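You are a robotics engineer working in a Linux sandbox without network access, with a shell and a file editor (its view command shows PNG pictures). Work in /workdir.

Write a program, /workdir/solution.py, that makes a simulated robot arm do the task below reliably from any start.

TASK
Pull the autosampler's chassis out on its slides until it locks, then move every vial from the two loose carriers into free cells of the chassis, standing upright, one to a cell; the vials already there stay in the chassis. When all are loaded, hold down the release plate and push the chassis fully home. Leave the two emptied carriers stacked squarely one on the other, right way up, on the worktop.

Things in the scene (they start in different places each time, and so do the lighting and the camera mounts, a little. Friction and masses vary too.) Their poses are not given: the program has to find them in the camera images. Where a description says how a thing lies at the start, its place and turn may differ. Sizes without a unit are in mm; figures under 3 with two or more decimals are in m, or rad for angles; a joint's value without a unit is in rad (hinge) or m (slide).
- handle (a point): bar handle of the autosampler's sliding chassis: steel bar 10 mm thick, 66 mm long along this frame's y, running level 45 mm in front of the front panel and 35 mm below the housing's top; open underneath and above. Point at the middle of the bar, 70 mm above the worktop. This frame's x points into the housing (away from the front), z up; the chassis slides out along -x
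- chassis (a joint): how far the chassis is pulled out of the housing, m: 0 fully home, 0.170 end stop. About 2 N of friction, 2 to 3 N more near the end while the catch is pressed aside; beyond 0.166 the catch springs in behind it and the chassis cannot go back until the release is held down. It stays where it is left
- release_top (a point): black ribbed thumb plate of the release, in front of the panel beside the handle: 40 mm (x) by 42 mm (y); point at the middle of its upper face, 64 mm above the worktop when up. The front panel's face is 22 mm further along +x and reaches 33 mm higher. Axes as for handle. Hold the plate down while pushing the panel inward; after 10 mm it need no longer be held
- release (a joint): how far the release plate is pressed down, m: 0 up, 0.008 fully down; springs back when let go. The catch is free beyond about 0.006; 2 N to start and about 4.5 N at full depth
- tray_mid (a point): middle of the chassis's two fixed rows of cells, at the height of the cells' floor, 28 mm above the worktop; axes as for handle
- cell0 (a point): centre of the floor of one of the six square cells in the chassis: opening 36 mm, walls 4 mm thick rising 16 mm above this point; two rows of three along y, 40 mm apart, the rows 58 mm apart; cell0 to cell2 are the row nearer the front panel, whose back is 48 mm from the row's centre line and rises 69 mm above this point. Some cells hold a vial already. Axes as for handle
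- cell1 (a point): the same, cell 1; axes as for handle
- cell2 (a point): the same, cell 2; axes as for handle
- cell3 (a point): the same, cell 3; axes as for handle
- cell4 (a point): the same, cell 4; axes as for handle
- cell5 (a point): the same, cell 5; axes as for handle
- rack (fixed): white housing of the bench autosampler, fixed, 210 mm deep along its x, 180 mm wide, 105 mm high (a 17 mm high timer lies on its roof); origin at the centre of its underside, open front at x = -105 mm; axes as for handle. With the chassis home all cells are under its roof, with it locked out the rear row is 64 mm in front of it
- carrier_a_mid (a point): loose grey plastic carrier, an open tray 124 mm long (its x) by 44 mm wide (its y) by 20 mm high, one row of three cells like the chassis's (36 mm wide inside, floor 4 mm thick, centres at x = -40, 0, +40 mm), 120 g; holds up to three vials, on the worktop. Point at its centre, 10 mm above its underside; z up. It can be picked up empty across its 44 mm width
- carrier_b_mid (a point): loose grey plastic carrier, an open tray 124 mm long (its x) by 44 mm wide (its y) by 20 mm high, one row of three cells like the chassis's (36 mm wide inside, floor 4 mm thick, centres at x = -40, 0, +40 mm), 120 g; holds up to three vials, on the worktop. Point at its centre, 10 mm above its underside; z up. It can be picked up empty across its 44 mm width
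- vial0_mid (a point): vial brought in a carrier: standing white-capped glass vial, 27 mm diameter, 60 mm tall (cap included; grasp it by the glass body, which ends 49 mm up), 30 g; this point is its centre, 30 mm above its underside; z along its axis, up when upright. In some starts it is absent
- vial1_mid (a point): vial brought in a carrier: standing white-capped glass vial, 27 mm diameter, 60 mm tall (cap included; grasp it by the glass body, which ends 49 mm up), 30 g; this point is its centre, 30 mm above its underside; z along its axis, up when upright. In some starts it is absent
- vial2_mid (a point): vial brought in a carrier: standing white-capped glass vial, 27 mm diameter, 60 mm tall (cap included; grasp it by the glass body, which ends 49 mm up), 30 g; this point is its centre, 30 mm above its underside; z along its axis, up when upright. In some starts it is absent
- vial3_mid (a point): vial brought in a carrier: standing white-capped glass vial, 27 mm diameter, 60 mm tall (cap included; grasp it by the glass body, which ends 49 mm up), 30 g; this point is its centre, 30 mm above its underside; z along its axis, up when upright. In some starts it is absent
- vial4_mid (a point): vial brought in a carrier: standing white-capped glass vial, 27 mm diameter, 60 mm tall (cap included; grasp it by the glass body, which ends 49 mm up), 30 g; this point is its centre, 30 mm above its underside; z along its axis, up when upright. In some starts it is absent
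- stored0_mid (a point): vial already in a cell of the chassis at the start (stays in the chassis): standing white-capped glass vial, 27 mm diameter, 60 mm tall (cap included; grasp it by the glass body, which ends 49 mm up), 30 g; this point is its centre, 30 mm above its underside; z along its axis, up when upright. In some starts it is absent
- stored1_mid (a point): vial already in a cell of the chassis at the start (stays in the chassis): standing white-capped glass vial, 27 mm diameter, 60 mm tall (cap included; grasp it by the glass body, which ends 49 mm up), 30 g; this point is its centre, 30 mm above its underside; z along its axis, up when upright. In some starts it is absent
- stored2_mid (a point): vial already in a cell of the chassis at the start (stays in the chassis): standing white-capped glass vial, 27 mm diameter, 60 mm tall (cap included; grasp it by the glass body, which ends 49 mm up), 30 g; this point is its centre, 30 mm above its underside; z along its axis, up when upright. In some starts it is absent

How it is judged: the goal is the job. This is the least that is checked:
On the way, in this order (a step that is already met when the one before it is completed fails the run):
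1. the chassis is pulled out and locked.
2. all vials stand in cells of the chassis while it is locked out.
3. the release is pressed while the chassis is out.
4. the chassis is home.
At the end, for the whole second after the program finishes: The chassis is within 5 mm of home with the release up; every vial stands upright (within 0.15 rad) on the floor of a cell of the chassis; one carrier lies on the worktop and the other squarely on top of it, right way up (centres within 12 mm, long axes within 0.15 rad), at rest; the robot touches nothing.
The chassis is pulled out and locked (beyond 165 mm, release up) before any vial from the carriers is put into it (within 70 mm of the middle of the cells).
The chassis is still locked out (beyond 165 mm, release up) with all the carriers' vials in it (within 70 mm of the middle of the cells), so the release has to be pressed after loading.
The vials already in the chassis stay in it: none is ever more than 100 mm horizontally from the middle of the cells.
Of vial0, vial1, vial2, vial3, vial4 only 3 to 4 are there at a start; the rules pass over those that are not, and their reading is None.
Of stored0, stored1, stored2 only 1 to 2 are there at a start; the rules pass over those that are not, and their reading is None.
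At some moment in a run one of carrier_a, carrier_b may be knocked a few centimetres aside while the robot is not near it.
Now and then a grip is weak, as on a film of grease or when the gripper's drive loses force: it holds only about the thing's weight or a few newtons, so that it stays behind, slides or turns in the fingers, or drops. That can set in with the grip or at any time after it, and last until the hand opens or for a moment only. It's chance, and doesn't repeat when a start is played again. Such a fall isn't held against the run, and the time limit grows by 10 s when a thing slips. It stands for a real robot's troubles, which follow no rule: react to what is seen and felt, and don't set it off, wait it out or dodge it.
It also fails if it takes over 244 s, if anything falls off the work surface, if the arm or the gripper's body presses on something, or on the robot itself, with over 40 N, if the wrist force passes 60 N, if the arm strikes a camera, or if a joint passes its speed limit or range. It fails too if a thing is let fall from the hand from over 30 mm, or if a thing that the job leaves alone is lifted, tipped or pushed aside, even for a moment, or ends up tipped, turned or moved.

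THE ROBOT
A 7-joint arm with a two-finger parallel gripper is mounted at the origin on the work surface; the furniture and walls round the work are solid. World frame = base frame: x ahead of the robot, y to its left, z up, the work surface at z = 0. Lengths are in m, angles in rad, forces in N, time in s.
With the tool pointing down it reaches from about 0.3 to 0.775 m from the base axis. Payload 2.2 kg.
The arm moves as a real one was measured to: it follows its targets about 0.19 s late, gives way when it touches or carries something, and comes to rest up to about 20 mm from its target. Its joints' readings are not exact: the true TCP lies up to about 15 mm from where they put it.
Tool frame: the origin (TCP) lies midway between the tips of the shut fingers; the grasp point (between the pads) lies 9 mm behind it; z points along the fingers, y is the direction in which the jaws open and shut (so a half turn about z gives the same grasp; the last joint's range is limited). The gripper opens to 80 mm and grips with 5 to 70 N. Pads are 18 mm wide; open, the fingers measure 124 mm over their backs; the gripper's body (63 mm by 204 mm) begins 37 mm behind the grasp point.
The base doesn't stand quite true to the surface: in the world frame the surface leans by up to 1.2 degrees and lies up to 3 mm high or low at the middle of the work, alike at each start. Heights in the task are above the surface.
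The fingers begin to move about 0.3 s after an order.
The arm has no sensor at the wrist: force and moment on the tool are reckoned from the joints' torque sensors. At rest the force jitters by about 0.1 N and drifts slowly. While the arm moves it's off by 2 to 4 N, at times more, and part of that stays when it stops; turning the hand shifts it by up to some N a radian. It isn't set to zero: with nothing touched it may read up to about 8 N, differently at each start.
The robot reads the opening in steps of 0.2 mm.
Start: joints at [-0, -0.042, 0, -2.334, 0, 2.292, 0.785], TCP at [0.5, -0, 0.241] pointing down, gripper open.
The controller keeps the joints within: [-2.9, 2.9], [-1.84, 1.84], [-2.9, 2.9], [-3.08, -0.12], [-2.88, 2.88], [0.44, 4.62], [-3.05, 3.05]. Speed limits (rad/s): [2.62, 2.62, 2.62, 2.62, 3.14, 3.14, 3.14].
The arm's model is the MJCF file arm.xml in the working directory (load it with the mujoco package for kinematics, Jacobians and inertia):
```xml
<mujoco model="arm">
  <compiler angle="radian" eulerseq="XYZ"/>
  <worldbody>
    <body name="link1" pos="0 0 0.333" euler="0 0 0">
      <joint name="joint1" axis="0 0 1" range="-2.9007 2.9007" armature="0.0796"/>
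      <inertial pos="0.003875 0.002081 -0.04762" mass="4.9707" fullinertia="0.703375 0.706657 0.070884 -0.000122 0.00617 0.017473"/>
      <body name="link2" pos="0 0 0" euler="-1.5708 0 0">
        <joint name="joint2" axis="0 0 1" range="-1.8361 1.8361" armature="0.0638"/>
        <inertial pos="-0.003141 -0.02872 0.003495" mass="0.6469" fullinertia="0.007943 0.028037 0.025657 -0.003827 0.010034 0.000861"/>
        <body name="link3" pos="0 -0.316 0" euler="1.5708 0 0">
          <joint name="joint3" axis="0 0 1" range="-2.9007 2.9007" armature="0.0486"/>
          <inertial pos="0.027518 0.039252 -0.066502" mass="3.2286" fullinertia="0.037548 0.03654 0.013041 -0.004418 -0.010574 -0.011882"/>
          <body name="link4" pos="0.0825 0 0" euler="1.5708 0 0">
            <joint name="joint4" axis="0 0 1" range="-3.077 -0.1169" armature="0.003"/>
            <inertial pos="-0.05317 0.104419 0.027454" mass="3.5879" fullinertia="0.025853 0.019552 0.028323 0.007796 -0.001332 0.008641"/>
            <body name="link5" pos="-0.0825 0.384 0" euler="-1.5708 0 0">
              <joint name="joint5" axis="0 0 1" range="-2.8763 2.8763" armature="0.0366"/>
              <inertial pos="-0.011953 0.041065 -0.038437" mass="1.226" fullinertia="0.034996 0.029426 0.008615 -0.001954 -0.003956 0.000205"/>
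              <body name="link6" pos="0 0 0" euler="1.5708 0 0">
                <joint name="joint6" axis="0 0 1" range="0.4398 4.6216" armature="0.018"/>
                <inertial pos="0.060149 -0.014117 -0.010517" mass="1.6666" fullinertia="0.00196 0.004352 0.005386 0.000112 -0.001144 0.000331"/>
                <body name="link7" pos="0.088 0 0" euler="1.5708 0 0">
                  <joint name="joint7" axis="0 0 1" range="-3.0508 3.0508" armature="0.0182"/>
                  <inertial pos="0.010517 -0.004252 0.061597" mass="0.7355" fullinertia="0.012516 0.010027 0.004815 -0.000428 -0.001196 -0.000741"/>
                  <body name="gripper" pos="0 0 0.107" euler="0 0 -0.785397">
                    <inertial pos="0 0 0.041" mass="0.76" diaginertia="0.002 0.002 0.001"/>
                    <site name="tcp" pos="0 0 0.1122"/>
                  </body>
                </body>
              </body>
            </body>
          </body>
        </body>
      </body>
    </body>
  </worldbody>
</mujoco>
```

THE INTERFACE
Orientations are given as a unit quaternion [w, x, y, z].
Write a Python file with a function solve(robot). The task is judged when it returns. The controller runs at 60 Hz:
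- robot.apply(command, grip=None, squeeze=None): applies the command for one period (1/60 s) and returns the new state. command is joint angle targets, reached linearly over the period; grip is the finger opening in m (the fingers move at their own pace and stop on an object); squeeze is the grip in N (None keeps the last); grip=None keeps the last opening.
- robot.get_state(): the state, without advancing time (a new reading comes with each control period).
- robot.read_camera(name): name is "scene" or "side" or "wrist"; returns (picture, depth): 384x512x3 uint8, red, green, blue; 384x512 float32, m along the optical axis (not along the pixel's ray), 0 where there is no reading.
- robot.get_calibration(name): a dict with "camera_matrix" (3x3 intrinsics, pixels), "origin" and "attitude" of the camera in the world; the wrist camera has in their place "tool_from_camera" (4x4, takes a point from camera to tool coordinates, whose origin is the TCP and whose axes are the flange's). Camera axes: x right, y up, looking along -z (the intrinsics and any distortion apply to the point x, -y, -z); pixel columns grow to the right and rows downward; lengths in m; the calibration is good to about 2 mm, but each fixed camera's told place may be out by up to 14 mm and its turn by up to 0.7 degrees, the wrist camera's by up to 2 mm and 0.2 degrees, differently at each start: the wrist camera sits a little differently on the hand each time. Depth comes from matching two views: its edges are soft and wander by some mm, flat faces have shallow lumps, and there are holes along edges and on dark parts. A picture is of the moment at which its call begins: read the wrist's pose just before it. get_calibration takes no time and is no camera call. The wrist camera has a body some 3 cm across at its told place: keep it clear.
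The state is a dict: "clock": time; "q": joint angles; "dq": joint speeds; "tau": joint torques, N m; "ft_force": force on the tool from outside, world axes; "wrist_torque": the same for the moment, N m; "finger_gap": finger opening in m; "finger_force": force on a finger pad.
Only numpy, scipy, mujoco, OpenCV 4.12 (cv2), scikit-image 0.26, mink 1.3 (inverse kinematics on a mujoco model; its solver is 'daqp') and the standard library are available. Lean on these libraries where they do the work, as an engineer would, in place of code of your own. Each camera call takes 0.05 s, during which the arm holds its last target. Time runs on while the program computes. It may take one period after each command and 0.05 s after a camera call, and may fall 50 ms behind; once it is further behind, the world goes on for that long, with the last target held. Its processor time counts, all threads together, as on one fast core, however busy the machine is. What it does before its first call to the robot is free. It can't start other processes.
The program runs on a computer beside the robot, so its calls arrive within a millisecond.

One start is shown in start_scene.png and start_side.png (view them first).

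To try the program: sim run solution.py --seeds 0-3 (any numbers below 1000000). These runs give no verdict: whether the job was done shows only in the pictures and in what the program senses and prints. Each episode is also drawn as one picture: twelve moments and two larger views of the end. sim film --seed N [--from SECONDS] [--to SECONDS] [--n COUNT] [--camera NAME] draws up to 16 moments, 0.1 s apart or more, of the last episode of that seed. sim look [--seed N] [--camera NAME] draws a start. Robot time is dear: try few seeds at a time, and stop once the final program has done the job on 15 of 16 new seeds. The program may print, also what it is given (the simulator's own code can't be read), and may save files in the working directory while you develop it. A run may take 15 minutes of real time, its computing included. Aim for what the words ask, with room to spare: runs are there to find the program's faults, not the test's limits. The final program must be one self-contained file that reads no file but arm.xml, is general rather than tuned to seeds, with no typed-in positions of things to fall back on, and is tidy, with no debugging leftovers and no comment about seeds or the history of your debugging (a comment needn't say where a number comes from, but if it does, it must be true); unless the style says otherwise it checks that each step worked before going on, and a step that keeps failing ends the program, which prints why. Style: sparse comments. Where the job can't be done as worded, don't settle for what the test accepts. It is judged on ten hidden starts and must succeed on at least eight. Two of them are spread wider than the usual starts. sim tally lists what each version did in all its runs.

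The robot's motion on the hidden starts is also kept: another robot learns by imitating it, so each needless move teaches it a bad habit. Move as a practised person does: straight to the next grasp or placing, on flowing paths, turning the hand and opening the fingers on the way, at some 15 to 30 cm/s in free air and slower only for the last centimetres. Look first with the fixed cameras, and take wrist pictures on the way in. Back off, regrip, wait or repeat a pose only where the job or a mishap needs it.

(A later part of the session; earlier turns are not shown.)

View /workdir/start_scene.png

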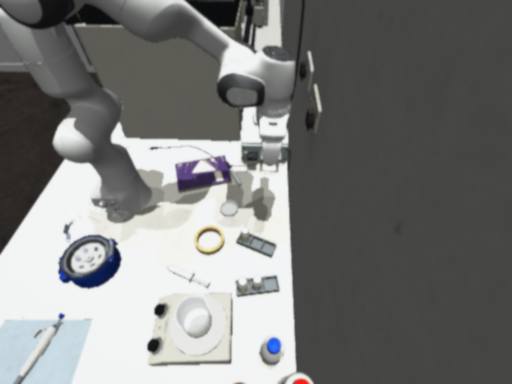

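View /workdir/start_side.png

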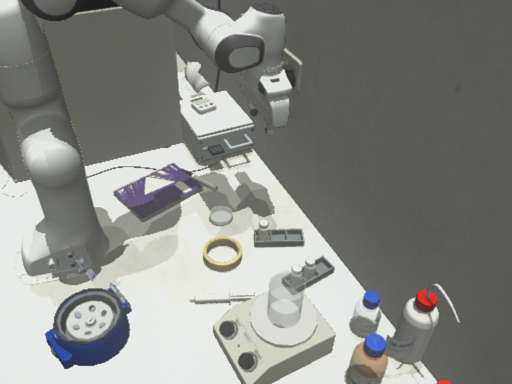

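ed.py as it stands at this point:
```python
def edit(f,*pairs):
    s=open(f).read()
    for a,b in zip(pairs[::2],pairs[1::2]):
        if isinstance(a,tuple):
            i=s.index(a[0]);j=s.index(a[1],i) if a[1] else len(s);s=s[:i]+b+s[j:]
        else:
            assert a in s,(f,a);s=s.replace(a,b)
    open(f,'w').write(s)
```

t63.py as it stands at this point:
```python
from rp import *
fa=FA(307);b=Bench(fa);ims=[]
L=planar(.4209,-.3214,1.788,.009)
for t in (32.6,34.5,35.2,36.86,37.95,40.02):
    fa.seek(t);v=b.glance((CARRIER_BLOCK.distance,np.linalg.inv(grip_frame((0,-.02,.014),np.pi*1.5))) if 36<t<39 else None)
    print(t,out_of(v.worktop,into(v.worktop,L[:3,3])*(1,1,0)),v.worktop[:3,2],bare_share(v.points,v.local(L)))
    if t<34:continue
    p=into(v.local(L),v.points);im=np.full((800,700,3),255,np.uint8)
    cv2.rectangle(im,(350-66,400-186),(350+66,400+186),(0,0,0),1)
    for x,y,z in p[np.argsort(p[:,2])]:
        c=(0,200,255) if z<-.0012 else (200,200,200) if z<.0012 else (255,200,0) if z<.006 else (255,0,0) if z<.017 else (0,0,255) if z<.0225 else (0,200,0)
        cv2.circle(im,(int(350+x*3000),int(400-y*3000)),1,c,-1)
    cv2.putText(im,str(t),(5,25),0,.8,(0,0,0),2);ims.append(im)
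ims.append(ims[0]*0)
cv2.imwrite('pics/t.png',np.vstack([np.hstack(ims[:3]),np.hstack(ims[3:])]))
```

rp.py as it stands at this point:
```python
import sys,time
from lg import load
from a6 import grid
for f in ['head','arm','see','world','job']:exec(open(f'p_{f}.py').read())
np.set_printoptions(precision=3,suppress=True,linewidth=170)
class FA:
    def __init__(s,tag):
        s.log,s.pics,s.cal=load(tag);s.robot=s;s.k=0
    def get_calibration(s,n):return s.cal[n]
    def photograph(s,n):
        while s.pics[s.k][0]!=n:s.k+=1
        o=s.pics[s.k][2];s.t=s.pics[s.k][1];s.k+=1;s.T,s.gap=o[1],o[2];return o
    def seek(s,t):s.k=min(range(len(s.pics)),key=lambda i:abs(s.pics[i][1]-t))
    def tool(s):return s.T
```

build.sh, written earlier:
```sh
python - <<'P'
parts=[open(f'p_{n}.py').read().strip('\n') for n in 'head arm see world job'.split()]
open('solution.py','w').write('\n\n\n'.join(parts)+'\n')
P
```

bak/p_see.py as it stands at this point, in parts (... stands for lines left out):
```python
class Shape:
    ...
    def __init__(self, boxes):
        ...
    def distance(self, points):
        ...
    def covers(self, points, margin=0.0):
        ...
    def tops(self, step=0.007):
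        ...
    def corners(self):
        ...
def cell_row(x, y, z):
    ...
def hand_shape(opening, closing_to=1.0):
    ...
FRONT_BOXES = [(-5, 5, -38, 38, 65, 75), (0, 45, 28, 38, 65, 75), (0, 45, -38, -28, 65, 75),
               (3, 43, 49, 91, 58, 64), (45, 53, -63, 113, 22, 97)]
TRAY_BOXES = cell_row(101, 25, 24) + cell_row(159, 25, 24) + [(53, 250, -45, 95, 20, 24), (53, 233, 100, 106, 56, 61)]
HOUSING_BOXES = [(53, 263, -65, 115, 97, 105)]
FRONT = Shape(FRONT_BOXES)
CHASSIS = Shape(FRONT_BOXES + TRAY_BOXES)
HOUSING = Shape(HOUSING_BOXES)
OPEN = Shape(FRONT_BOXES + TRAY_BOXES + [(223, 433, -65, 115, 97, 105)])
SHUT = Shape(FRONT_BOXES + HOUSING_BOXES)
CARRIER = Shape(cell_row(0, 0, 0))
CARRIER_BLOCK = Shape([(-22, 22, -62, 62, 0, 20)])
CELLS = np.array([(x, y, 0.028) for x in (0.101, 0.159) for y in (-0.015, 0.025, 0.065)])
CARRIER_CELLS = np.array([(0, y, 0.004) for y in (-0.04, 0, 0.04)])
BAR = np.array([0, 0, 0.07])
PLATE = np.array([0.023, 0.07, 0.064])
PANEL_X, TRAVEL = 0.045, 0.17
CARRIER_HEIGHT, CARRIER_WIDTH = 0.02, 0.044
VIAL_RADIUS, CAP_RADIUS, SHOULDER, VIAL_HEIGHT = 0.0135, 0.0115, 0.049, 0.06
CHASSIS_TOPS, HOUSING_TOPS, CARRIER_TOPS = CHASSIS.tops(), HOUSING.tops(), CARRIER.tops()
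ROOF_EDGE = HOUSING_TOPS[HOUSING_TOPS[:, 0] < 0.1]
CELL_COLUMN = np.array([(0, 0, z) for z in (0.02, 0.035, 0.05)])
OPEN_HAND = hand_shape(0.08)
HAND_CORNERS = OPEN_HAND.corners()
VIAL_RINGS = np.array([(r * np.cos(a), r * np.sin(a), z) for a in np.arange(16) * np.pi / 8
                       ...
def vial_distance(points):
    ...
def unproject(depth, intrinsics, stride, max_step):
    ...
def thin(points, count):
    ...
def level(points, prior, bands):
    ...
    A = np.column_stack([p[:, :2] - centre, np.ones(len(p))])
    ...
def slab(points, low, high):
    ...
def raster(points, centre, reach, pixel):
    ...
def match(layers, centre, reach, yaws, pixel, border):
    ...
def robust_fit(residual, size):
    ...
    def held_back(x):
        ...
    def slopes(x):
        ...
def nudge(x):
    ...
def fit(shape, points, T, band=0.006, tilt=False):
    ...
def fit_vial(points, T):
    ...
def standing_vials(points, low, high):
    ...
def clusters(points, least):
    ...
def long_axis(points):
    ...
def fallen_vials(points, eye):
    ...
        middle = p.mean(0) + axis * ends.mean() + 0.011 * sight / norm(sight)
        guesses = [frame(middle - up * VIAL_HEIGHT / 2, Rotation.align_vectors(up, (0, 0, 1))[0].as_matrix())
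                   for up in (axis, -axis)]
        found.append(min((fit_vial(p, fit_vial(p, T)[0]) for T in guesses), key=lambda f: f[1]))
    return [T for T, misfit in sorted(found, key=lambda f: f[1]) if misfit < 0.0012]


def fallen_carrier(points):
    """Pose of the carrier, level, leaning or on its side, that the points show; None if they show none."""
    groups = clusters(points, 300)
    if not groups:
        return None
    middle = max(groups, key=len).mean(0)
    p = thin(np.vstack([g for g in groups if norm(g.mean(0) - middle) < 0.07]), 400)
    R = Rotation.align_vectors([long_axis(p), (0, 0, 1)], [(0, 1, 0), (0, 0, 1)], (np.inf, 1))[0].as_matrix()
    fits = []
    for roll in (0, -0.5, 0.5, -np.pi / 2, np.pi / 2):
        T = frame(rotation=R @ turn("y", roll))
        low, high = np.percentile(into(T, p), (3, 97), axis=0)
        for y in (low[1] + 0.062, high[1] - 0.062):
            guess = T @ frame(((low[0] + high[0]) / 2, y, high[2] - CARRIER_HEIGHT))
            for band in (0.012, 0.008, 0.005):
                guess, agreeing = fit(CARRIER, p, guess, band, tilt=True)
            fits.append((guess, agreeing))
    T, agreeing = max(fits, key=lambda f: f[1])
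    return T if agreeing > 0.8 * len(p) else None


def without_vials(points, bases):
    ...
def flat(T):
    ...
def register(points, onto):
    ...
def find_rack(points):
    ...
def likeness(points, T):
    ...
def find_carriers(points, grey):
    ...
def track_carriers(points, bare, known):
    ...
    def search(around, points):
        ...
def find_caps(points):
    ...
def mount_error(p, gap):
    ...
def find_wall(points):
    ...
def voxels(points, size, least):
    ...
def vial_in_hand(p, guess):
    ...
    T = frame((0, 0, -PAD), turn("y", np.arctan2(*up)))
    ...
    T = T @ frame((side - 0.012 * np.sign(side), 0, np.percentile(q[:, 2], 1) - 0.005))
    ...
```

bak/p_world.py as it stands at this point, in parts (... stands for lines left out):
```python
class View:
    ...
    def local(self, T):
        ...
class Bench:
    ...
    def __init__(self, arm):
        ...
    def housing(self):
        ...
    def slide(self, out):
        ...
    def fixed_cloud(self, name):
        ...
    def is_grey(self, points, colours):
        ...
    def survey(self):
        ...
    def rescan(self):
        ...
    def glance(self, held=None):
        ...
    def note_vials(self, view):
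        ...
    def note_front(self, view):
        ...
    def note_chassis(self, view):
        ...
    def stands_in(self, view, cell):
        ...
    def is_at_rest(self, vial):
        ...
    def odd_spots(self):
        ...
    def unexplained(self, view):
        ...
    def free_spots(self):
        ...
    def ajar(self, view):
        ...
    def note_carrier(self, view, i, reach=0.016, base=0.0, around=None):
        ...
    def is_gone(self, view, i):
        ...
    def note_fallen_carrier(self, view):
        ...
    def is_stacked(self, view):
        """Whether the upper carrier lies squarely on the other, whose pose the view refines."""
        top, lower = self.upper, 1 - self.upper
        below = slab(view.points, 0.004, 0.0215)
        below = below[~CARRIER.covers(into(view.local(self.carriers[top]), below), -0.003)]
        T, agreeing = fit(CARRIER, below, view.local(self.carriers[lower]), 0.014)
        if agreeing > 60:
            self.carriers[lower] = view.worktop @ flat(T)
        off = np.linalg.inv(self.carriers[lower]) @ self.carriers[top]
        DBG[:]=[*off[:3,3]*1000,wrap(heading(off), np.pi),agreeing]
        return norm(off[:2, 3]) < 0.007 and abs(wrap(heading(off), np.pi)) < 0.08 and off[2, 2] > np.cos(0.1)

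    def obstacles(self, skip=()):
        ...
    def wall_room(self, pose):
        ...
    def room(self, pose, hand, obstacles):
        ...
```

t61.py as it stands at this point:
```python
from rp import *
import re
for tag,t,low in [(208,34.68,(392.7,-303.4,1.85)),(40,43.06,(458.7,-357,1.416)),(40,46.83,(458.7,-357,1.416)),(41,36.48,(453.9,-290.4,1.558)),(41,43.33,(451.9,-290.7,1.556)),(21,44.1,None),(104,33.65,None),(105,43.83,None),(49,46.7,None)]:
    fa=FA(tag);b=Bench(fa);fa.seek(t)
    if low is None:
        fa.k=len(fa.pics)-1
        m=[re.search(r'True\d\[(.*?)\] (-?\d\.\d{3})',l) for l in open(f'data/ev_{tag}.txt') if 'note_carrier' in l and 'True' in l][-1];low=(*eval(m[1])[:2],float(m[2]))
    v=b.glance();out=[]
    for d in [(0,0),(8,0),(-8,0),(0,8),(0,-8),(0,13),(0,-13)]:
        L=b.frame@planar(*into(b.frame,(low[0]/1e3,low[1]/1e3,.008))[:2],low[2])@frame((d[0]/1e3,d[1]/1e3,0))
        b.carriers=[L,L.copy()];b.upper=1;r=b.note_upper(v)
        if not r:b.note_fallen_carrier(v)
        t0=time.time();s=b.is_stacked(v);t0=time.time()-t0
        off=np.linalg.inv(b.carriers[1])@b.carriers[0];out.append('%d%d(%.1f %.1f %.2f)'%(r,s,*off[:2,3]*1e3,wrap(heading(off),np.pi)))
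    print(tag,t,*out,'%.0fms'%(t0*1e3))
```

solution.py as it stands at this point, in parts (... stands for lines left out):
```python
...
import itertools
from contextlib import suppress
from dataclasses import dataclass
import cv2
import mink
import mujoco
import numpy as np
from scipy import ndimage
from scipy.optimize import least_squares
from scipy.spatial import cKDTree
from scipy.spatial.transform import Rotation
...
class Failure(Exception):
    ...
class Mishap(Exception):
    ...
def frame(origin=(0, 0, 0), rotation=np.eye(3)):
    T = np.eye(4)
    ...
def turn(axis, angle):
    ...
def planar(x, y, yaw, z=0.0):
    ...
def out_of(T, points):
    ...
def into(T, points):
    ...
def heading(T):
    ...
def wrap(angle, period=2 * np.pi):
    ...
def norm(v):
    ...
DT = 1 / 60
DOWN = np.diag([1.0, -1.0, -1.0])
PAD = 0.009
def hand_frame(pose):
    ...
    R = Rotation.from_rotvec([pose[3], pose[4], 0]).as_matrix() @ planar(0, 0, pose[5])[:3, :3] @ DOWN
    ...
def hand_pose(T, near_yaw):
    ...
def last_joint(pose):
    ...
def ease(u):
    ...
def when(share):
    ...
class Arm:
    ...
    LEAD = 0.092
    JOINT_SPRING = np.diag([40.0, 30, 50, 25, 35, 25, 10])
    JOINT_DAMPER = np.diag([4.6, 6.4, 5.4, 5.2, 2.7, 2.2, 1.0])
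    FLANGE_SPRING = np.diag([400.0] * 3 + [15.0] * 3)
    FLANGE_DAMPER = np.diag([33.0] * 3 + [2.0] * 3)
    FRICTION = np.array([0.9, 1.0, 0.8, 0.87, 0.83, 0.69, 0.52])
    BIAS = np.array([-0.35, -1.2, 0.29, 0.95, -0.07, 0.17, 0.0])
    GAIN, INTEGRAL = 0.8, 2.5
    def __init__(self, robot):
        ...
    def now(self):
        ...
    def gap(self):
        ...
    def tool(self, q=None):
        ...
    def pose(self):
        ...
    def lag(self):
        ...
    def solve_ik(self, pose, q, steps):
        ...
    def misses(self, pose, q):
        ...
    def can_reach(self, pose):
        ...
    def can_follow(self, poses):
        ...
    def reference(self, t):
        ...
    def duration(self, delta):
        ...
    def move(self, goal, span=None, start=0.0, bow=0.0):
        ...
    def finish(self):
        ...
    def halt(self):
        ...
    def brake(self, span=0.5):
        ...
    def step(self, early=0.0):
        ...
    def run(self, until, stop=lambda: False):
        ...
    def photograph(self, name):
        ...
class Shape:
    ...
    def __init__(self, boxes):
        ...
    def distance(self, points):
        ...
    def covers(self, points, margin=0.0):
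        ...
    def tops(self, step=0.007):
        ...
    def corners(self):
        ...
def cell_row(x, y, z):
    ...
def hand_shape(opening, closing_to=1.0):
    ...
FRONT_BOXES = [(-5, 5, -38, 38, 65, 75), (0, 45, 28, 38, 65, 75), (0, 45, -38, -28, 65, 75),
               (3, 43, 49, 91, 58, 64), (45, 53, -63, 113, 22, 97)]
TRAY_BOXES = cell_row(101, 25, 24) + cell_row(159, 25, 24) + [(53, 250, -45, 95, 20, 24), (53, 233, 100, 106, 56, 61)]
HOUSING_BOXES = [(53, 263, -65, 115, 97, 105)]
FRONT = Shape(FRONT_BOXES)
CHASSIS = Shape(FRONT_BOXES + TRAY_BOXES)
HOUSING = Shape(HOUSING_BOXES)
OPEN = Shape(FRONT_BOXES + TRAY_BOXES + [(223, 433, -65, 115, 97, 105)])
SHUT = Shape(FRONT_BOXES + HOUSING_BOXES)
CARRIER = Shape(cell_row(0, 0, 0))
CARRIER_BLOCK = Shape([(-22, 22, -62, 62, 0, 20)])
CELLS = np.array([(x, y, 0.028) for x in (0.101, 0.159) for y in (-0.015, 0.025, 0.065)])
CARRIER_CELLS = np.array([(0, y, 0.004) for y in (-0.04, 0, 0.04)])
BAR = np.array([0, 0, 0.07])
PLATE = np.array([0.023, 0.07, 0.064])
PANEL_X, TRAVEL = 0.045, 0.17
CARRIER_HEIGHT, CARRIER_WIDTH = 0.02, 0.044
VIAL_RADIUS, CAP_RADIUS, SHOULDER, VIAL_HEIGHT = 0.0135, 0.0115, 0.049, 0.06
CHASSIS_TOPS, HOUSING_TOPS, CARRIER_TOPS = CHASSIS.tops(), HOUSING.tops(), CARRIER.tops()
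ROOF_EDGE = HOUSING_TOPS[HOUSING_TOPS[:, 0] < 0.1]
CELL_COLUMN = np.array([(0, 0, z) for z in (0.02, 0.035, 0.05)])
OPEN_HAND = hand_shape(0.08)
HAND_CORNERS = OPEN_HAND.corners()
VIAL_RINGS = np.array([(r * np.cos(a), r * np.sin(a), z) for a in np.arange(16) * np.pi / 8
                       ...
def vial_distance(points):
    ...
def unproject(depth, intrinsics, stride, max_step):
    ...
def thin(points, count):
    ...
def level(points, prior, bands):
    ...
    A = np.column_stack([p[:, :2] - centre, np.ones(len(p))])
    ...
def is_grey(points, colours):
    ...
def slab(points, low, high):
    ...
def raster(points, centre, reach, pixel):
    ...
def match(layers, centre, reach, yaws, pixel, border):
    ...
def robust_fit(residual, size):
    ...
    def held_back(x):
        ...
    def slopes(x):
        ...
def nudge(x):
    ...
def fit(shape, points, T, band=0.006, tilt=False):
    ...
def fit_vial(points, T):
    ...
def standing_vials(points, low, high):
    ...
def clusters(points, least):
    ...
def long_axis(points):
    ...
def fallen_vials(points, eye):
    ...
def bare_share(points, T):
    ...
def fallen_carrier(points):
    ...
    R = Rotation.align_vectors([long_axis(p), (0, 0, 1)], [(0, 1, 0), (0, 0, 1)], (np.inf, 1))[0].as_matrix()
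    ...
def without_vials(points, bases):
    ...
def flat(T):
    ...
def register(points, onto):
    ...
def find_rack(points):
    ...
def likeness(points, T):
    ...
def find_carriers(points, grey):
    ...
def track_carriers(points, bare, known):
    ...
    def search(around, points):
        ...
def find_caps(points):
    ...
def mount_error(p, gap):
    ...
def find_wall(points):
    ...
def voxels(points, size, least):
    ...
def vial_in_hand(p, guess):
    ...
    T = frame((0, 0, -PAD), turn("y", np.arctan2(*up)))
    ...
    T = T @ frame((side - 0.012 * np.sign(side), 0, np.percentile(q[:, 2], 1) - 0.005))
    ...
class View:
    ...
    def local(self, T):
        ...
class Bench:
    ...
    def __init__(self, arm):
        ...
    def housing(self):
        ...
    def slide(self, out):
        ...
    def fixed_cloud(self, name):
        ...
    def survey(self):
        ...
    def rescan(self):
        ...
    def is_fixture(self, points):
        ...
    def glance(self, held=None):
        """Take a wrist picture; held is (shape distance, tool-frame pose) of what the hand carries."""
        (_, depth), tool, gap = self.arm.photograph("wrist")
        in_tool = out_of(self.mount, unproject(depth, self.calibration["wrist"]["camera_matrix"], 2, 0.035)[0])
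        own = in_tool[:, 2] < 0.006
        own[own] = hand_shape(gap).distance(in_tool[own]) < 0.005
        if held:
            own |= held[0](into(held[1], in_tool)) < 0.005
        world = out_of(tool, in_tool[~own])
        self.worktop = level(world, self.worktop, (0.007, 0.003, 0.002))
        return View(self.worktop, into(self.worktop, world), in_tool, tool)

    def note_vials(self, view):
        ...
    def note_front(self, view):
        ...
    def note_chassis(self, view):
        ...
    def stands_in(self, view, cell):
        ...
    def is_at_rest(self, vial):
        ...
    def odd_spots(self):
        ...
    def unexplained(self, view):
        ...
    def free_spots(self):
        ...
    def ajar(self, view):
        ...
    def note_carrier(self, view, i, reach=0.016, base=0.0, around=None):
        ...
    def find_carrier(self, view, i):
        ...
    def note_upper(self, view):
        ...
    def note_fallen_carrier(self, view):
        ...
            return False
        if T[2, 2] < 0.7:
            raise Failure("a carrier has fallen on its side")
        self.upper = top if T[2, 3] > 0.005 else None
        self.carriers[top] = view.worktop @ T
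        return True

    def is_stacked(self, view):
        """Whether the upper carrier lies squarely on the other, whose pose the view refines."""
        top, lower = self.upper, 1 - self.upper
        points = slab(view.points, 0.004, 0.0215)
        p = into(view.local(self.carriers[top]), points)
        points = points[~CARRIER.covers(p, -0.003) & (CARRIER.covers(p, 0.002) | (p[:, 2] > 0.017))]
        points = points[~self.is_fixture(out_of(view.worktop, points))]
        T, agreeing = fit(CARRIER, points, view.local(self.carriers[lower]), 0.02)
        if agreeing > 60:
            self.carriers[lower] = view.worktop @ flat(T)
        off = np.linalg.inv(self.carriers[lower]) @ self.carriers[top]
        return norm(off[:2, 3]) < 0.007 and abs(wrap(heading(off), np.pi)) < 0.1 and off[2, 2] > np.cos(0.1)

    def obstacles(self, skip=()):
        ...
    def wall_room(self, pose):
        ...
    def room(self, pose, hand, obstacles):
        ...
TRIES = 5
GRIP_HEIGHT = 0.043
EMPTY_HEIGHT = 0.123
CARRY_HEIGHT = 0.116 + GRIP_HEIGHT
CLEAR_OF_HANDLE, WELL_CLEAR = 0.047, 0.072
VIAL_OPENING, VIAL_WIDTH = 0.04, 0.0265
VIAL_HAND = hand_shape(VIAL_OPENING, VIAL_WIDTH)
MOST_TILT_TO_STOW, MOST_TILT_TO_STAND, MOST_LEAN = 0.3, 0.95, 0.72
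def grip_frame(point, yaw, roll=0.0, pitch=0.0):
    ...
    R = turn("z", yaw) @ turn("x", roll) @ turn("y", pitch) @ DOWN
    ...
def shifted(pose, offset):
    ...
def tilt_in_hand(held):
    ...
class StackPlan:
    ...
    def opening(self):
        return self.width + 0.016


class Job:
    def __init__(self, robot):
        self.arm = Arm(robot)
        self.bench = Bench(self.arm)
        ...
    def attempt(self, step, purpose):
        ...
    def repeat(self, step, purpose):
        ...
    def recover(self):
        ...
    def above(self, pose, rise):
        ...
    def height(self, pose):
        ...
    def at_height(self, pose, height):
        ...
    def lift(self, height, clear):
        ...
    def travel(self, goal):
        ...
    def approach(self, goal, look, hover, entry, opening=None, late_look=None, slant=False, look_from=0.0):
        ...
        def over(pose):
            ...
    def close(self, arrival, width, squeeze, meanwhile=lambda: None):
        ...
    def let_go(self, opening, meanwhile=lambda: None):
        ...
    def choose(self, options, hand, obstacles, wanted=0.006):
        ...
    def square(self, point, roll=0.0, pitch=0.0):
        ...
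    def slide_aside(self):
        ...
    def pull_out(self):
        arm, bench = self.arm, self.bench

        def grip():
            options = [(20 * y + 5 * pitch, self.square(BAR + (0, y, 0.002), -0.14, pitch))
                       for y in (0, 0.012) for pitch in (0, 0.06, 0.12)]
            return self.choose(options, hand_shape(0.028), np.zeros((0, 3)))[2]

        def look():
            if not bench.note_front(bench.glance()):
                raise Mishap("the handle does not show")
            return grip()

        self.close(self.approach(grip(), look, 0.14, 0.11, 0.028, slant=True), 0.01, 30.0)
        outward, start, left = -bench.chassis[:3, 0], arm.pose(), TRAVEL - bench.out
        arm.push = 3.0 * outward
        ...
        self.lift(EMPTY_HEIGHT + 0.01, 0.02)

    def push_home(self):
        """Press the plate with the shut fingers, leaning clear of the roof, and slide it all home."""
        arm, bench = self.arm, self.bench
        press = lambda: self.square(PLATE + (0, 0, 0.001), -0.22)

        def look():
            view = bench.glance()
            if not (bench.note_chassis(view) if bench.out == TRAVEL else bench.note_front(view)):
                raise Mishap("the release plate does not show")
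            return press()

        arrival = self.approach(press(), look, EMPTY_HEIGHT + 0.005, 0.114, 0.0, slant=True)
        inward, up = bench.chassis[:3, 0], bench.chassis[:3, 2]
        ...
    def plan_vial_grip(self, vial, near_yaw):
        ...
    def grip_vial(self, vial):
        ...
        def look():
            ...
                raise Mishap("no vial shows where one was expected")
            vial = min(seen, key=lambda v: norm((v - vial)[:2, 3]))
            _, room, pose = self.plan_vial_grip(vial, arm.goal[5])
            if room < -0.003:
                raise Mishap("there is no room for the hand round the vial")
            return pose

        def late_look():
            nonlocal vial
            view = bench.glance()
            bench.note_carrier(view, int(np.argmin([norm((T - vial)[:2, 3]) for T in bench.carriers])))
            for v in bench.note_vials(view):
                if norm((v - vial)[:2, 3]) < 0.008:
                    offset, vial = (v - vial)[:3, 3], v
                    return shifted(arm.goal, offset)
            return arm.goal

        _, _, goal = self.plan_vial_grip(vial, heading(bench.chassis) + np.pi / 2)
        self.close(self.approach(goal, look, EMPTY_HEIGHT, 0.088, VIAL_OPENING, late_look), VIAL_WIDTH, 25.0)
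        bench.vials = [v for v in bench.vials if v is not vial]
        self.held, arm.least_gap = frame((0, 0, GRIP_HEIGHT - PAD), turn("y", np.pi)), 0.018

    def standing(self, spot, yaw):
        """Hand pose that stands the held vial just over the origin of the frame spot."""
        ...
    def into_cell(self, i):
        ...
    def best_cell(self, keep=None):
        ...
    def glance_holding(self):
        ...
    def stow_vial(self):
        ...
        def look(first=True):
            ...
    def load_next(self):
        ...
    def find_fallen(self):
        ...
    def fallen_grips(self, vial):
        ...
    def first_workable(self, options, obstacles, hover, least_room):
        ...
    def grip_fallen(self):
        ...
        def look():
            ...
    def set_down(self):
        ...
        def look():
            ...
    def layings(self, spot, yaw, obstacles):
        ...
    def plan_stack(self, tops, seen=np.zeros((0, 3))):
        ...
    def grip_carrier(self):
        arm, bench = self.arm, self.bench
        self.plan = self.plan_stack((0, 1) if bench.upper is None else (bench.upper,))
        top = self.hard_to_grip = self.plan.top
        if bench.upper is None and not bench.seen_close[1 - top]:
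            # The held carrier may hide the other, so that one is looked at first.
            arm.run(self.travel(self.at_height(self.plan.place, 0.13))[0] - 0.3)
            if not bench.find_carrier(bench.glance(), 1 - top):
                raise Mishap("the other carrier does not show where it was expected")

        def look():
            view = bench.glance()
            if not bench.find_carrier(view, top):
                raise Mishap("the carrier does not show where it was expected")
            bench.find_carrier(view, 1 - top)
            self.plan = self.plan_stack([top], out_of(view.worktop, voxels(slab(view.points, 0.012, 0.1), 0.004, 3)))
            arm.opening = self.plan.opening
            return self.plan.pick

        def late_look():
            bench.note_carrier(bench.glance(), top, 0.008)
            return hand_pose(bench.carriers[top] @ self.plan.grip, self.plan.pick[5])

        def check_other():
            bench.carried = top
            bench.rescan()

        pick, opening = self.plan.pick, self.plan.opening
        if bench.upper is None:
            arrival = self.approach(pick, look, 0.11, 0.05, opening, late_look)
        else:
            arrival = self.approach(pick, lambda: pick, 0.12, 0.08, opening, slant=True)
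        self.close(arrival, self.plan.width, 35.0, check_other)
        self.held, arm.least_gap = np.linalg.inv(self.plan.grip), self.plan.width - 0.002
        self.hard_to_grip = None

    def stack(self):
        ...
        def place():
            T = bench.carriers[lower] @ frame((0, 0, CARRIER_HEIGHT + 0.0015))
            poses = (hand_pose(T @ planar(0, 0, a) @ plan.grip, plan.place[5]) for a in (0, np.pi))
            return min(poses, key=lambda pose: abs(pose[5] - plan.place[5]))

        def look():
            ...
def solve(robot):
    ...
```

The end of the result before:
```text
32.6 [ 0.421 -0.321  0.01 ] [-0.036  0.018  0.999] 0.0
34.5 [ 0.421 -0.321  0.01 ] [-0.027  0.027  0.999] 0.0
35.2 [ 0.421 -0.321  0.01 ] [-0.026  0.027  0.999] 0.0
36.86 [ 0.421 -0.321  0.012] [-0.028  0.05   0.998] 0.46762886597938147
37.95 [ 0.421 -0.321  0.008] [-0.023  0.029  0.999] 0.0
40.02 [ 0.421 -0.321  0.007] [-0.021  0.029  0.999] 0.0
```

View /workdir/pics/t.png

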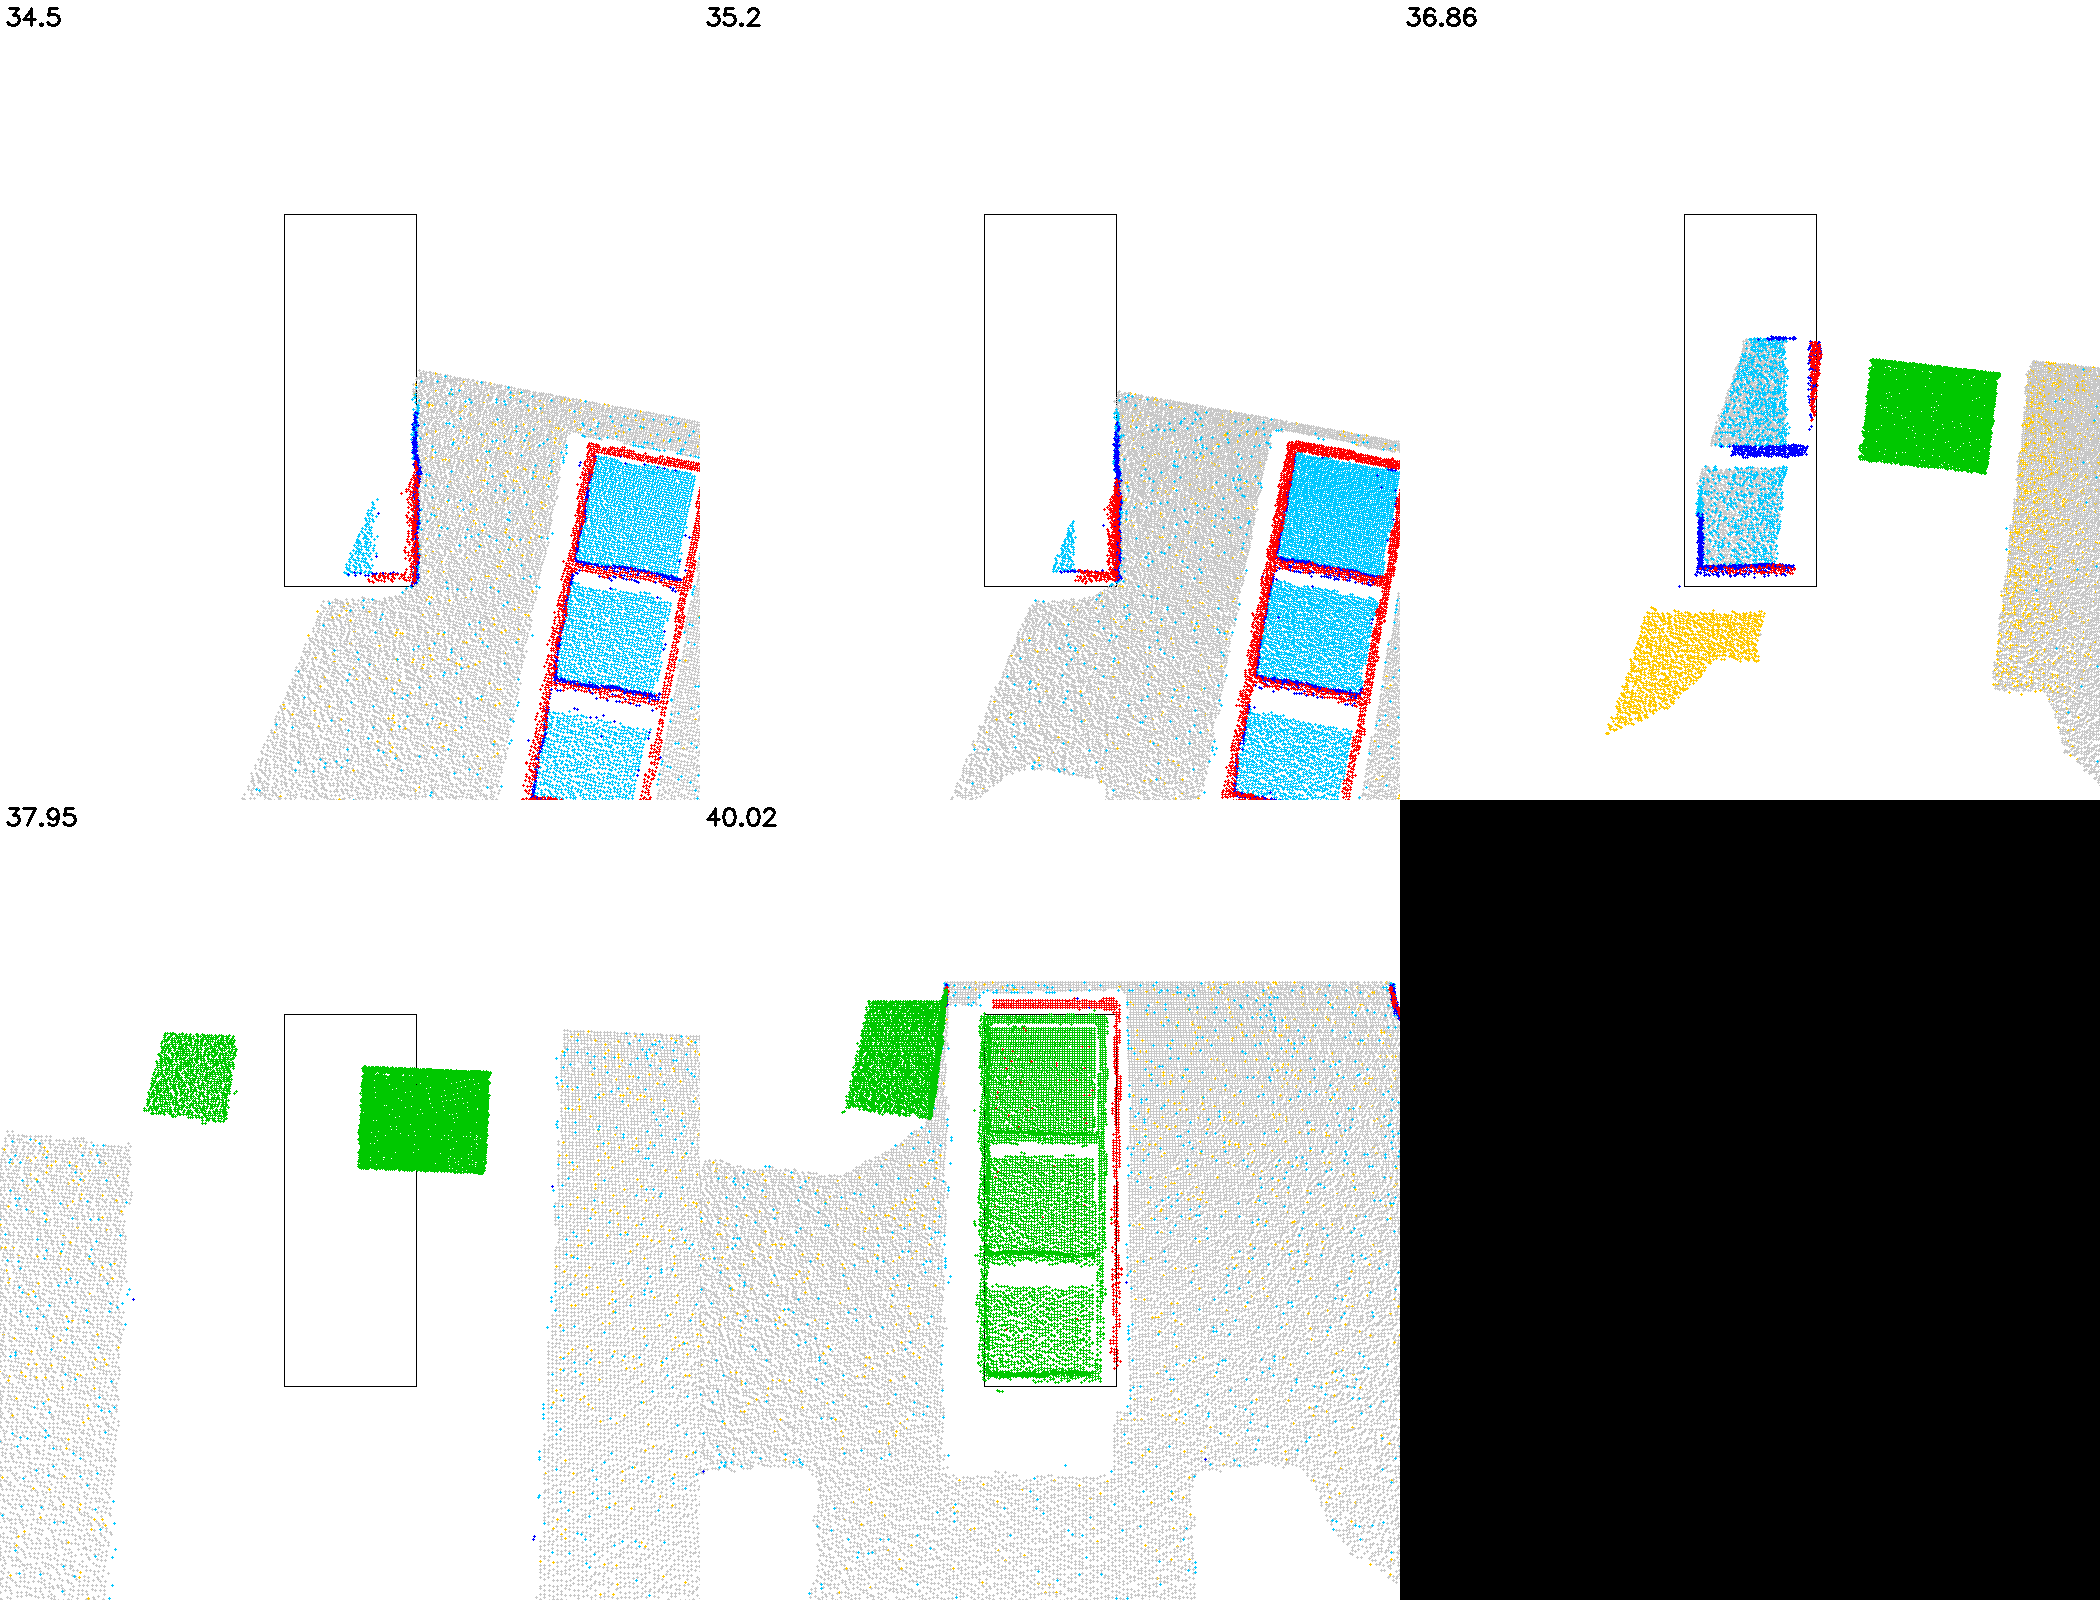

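```bash
cd /workdir && python - <<'E'
from ed import edit
edit('p_world.py',
"        self.worktop = level(world, self.worktop, (0.007, 0.003, 0.002))\n",
'''        sample = thin(world, 6000)
        on_carrier = np.any([CARRIER.covers(into(T, sample), 0.006) for T in self.carriers], axis=0)
        self.worktop = level(sample[~on_carrier], self.worktop, (0.007, 0.003, 0.002))
''',
"norm(off[:2, 3]) < 0.007 and","norm(off[:2, 3]) < 0.008 and")
edit('p_job.py',
'''        def late_look():
            bench.note_carrier(bench.glance(), top, 0.008)
            return hand_pose(bench.carriers[top] @ self.plan.grip, self.plan.pick[5])
''','''        def late_look():
            bench.note_carrier(bench.glance(), top, 0.008)
            return self.plan.hand_at(bench.carriers[top], self.plan.pick)

        def look_at_stack():
            view, before = bench.glance(), bench.carriers[top]
            if bench.note_upper(view):
                # The joints' errors differ from pose to pose, which shifts both carriers alike.
                bench.carriers[1 - top] = frame((bench.carriers[top] - before)[:3, 3]) @ bench.carriers[1 - top]
                bench.note_lower(view)
            return self.plan.hand_at(bench.carriers[top], self.plan.pick)
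''',
"self.approach(pick, lambda: pick, 0.12","self.approach(pick, look_at_stack, 0.12",
'''        return self.width + 0.016
''','''        return self.width + 0.016

    def hand_at(self, carrier, near):
        """Hand pose with the carrier at that pose, whichever way round keeps the hand turned as in near."""
        poses = (hand_pose(carrier @ planar(0, 0, a) @ self.grip, near[5]) for a in (0, np.pi))
        return min(poses, key=lambda pose: abs(pose[5] - near[5]))
''',
('''            T = bench.carriers[lower] @ frame((0, 0, CARRIER_HEIGHT + 0.0015))''','''
        def look():
            if bench.upper is None:'''),
'''            return plan.hand_at(bench.carriers[lower] @ frame((0, 0, CARRIER_HEIGHT + 0.0015)), plan.place)
''')
edit('p_world.py',
'''    def is_stacked(self, view):
        """Whether the upper carrier lies squarely on the other, whose pose the view refines."""
''','''    def note_lower(self, view):
        """Refine the covered carrier's pose from what shows of its rim and walls."""
''',
'''        off = np.linalg.inv(self.carriers[lower]) @ self.carriers[top]
''','''
    def is_stacked(self, view):
        self.note_lower(view)
        off = np.linalg.inv(self.carriers[1 - self.upper]) @ self.carriers[self.upper]
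''')
E
python t63.py; cat > p_off.py <<'E'

_ha=StackPlan.hand_at;_N={'n':0}
_st=Job.stack
def _s2(self):
    _N['n']+=1;return _st(self)
Job.stack=_s2
def _h(self,c,near):
    if near is self.place and _N['n']==1:c=c@planar(*OFF)
    return _ha(self,c,near)
StackPlan.hand_at=_h
E
bash build.sh; (cat solution.py p_log.py p_off.py; echo "OFF=(.004,.011,0.)") > x.py; sim run x.py --seeds 307,303 | tee last.txt | grep -v printed; for T in $(awk '/ tag /{print $2}' last.txt); do awk '$1>30' data/ev_$T.txt | grep -v 'glance\|rescan' | cut -c1-170; echo; done
```

```text
32.6 [ 0.421 -0.321  0.01 ] [-0.037  0.017  0.999] 0.0
34.5 [ 0.421 -0.321  0.01 ] [-0.028  0.026  0.999] 0.0
35.2 [ 0.421 -0.321  0.009] [-0.027  0.027  0.999] 0.0
36.86 [ 0.421 -0.321  0.009] [-0.025  0.028  0.999] 0.0
37.95 [ 0.421 -0.321  0.008] [-0.023  0.03   0.999] 0.0
40.02 [ 0.421 -0.321  0.007] [-0.021  0.029  0.999] 0.0
seed 307: ran (42.65 s, 1.05 s of it while the program computed)
  peaks (forces smoothed over 0.04 s; joint_speed as a share of its limit): {'wrist_N': 13.92, 'joint_speed': 0.62}
    tag 071239
     38.51 is_stacked        8ms !!! False[-20.0, -3.5, -19.9] -0.012
    38.5 s, trying to stack the carriers: the carriers do not lie squarely one on the other
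     39.46 is_stacked        8ms !!! False[-21.3, 9.9, -19.8] -0.121
    39.5 s, trying to stack the carriers: there is no room to grip a carrier
     39.95 is_stacked        4ms !!! False[-21.4, 9.7, -19.7] -0.121
    40.0 s, trying to stack the carriers: there is no room to grip a carrier
     40.43 is_stacked        8ms !!! False[-21.4, 9.7, -19.8] -0.123
    40.4 s, trying to stack the carriers: there is no room to grip a carrier
     40.92 is_stacked        4ms !!! False[-20.9, 10.4, -19.7] -0.110
    40.9 s, trying to stack the carriers: there is no room to grip a carrier
    Stopped: could not stack the carriers in 5 tries
seed 303: ran (37.98 s, 0.74 s of it while the program computed)
  peaks (forces smoothed over 0.04 s; joint_speed as a share of its limit): {'wrist_N': 12.95, 'joint_speed': 0.63}
    tag 612531
     35.73 is_stacked        4ms !!! False[6.6, 10.4, 19.8] -0.010
    35.7 s, trying to stack the carriers: the carriers do not lie squarely one on the other
     36.67 is_stacked       12ms !!! True[6.9, 0.2, 19.9] -0.008
    Done: the vials are loaded, the chassis is home and the carriers are stacked.
seed 303 drawn, picture: /workdir/pics/film_137_303.png
seed 307 drawn, picture: /workdir/pics/film_137_307.png
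2 run
 32.51 plan_stack       36ms (0, array([ 0.   , -0.02 ,  0.005]), 0.044, array([ 0.497 , -0.215 ,  0.0226, -0.026 , -0.0264,  3.1738,  0.    ]))
 34.41 note_carrier     20ms True0[478.3, -217.9, 8.4] 1.608
 34.41 note_carrier     20ms True1[419.3, -316.9, 9.3] 1.691
 34.41 plan_stack       16ms (0, array([ 0.   , -0.02 ,  0.005]), 0.044, array([ 0.4979, -0.2168,  0.0229, -0.0266, -0.0271,  3.1794,  0.    ]))
 35.04 note_carrier     24ms True0[477.4, -217.8, 8.1] 1.605
 35.04 close           171ms None gap 0.0438 f 35.0 lag [-0.1, -0.2, 0.4]
 36.62 note_carrier     20ms True1[418.4, -320.4, 8.7] 1.792
 38.51 note_carrier     40ms True0[406.1, -320.7, 26.4] 1.779
 38.51 is_stacked        8ms !!! False[-20.0, -3.5, -19.9] -0.012
 38.51 recover         148ms 
 39.46 note_carrier     36ms True0[406.2, -321.6, 27.1] 1.784
 39.46 is_stacked        8ms !!! False[-21.3, 9.9, -19.8] -0.121
 39.46 recover          87ms 
 39.95 note_carrier     32ms True0[406.2, -321.6, 27.0] 1.779
 39.95 is_stacked        4ms !!! False[-21.4, 9.7, -19.7] -0.121
 39.95 recover          82ms 
 40.43 note_carrier     32ms True0[406.2, -321.5, 27.0] 1.783
 40.43 is_stacked        8ms !!! False[-21.4, 9.7, -19.8] -0.123
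 40.43 recover          89ms 
 40.92 note_carrier     36ms True0[406.3, -321.7, 27.0] 1.782
 40.92 is_stacked        4ms !!! False[-20.9, 10.4, -19.7] -0.110
 40.92 recover          78ms 

 30.12 plan_stack       24ms (1, array([ 0.   , -0.02 ,  0.005]), 0.044, array([ 0.4801, -0.1486,  0.0216, -0.0227, -0.0272,  3.1443,  0.    ]))
 31.62 note_carrier     24ms True1[461.3, -150.4, 7.2] 1.577
 31.62 note_carrier      4ms False0[444.9, -317.2, 9.2] 1.615
 31.62 note_carrier     24ms False0[444.9, -317.2, 9.2] 1.615
 31.62 plan_stack       16ms (1, array([ 0.   , -0.02 ,  0.005]), 0.044, array([ 0.4809, -0.15  ,  0.0217, -0.0233, -0.0282,  3.1481,  0.    ]))
 32.31 note_carrier     20ms True1[460.4, -150.4, 6.8] 1.575
 32.31 close           174ms None gap 0.0438 f 35.0 lag [-0.0, -0.1, 0.5]
 34.04 note_carrier     28ms True0[447.3, -313.3, 10.0] 1.614
 35.73 note_carrier     44ms True1[434.9, -310.7, 28.2] 1.605
 35.73 is_stacked        4ms !!! False[6.6, 10.4, 19.8] -0.010
 35.73 recover         185ms 
 36.67 note_carrier     28ms True1[434.7, -311.4, 28.6] 1.605
 36.67 is_stacked       12ms !!! True[6.9, 0.2, 19.9] -0.008
```

```bash
cd /workdir && cp data/run_071239.pkl data/run_1307.pkl && cp data/run_612531.pkl data/run_1303.pkl && python - <<'E'
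from ed import edit
edit('p_see.py',"def fallen_carrier",'''def fit_covered(walls, bare, T):
    """The pose nearest to T at which a carrier accounts for the wall points and covers no bare worktop."""
    shifts = np.array(list(itertools.product(np.arange(-9, 10) * 0.002, np.arange(-9, 10) * 0.002, [0])))
    best = (np.inf, T)
    for yaw in np.arange(-5, 6) * 0.04:
        turned = T @ planar(0, 0, yaw)
        off = CARRIER.distance((into(turned, walls) - shifts[:, None]).reshape(-1, 3)).reshape(len(shifts), -1)
        covered = CARRIER.covers(np.float32(into(turned, bare) - shifts[:, None]), -0.002)
        cost = np.clip(np.abs(off) / 0.002 - 0.5, 0, 1).sum(1) + covered.sum(1) + 300 * norm(shifts) + 20 * abs(yaw)
        if cost.min() < best[0]:
            best = (cost.min(), turned @ frame(shifts[cost.argmin()]))
    return best[1]


def fallen_carrier''')
edit('p_world.py',
("        top, lower = self.upper, 1 - self.upper\n        points = slab","\n    def is_stacked"),
'''        top, lower = (view.local(self.carriers[i]) for i in (self.upper, 1 - self.upper))
        points = view.points[CARRIER.covers(into(lower, view.points), 0.02)]
        p = into(top, points)
        beside, taller = ~CARRIER.covers(p, 0.002), ~CARRIER.covers(p, 0.005) & (p[:, 2] > 0.025)
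        walls = points[(p[:, 2] > np.where(beside, 0.017, 0.005)) & (p[:, 2] < 0.0215) & ~CARRIER.covers(p, -0.003)]
        walls = voxels(walls[~self.is_fixture(out_of(view.worktop, walls))], 0.004, 2)
        walls = walls[cKDTree(points[taller, :2]).query(walls[:, :2])[0] > 0.003]
        bare = voxels(slab(points, -0.004, 0.002), 0.005, 3)
        self.carriers[1 - self.upper] = view.worktop @ fit_covered(thin(walls, 80), bare, lower)
''')
E
cat > t61.py <<'E'
from rp import *
import re
for tag,t,low in [(1307,38.51,(418.4,-320.4,1.792)),(1307,39.46,(418.4,-320.4,1.792)),(1303,35.73,(447.3,-313.3,1.614)),(1303,36.67,(447.3,-313.3,1.614)),(307,40.02,(420.9,-321.4,1.788)),(208,35.38,(489.8,-151.4,2.08)),(40,43.06,(461.4,-352.4,1.325)),(40,46.83,(458.7,-357,1.416)),(41,36.48,(453.9,-290.4,1.558)),(41,43.33,(451.9,-290.7,1.556)),(21,44.1,None),(104,33.65,None),(105,43.83,None),(49,46.7,None),(42,36.36,(515.7,-345.4,1.937))]:
    fa=FA(tag);b=Bench(fa);fa.seek(t)
    if low is None:
        fa.k=len(fa.pics)-1
        m=[re.search(r'True\d\[(.*?)\] (-?\d\.\d{3})',l) for l in open(f'data/ev_{tag}.txt') if 'note_carrier' in l and 'True' in l][-1];low=(*eval(m[1])[:2],float(m[2]))
    b.carriers=[planar(low[0]/1e3,low[1]/1e3,low[2])]*2
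    v=b.glance();out=[]
    for d in [(0,0),(5,0),(-5,0),(0,5),(0,-5)]:
        L=b.frame@planar(*into(b.frame,(low[0]/1e3,low[1]/1e3,.008))[:2],low[2])@frame((d[0]/1e3,d[1]/1e3,0))
        b.carriers=[L,L.copy()];b.upper=1;r=b.note_upper(v)
        if not r:b.note_fallen_carrier(v)
        t0=time.time();s=b.is_stacked(v);t0=time.time()-t0
        off=np.linalg.inv(b.carriers[0])@b.carriers[1];out.append('%d%d(%5.1f %5.1f %5.2f)'%(r,s,*off[:2,3]*1e3,wrap(heading(off),np.pi)))
    print(tag,t,*out,'%.0fms'%(t0*1e3))
E
python t61.py
```

```text
1307 38.51 10(  1.9  11.7 -0.01) 10( -3.1  11.7 -0.01) 10(  6.9  11.7 -0.01) 11(  1.9   6.7 -0.01) 10(  1.9  16.7 -0.01) 80ms
1307 39.46 10( -1.1  11.8 -0.01) 10( -4.1  11.8 -0.01) 10(  5.9  11.8 -0.01) 11( -1.1   6.8 -0.01) 10( -1.1  16.8 -0.01) 83ms
1303 35.73 10(  6.6  11.9 -0.01) 10(  7.6  11.9 -0.01) 10(  7.6  11.9 -0.01) 10(  6.6   7.0 -0.01) 10(  6.6  13.0 -0.01) 172ms
1303 36.67 10(  7.8  12.0 -0.01) 10(  6.8  12.0 -0.01) 10(  6.8  12.0 -0.01) 10(  7.8   7.0 -0.01) 10(  7.8  13.0 -0.01) 178ms
307 40.02 11( -2.8  -4.0 -0.01) 11( -5.9  -4.0 -0.01) 11( -3.8  -4.0 -0.01) 11( -2.8  -5.0 -0.01) 11( -2.9  -5.0 -0.01) 159ms
208 35.38 11(  2.4  -0.2 -0.01) 11(  1.4  -0.2 -0.01) 11(  3.4  -0.2 -0.01) 11(  2.4  -3.2 -0.01) 11(  2.4   4.8 -0.01) 99ms
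40 43.06 10( -3.9  -2.8 -0.12) 11( -4.8  -3.1 -0.09) 11( -4.9  -3.1 -0.09) 10( -6.1  -3.8 -0.13) 10( -3.7  -1.8 -0.13) 139ms
40 46.83 11(  2.1   1.6 -0.01) 11( -3.0   1.6 -0.01) 11(  7.2   1.6 -0.01) 11(  2.2  -3.4 -0.01) 11(  2.2   6.6 -0.01) 70ms
41 36.48 00( 35.1  -0.2  0.01) 00( 34.0  -0.1  0.01) 00( 34.1  -0.2  0.01) 00( 35.1   0.8  0.01) 00( 33.7  -1.0  0.06) 208ms
41 43.33 11( -1.6   1.3  0.00) 11( -6.6   1.3  0.00) 11(  3.4   1.3  0.00) 11( -1.6  -1.7  0.00) 11( -1.7   6.3  0.00) 84ms
21 44.1 11(  4.1  -0.7  0.05) 11(  1.3  -3.0  0.00) 11(  1.3  -0.6  0.00) 11(  2.5  -1.8  0.01) 11(  3.8   4.2  0.05) 120ms
104 33.65 11( -0.6  -2.5  0.00) 11( -3.6  -2.5  0.00) 11(  0.4  -2.5  0.00) 11( -0.6  -5.4  0.00) 11( -0.6  -3.5  0.00) 133ms
105 43.83 11( -0.6  -0.5 -0.00) 11( -3.7  -0.5 -0.00) 11(  2.3  -0.5 -0.00) 11( -0.6  -1.5 -0.00) 11( -0.6  -1.5  0.00) 112ms
49 46.7 11(  1.5  -0.6  0.00) 11(  0.5  -0.5  0.00) 11(  0.5  -0.5  0.00) 11(  1.5  -3.6  0.00) 11(  1.5   4.4  0.00) 182ms
42 36.36 11( -1.2  -2.7  0.00) 11( -4.2  -2.7  0.00) 11( -2.2  -2.7  0.00) 11( -1.2  -3.7  0.00) 11( -1.2  -3.7  0.00) 129ms
```

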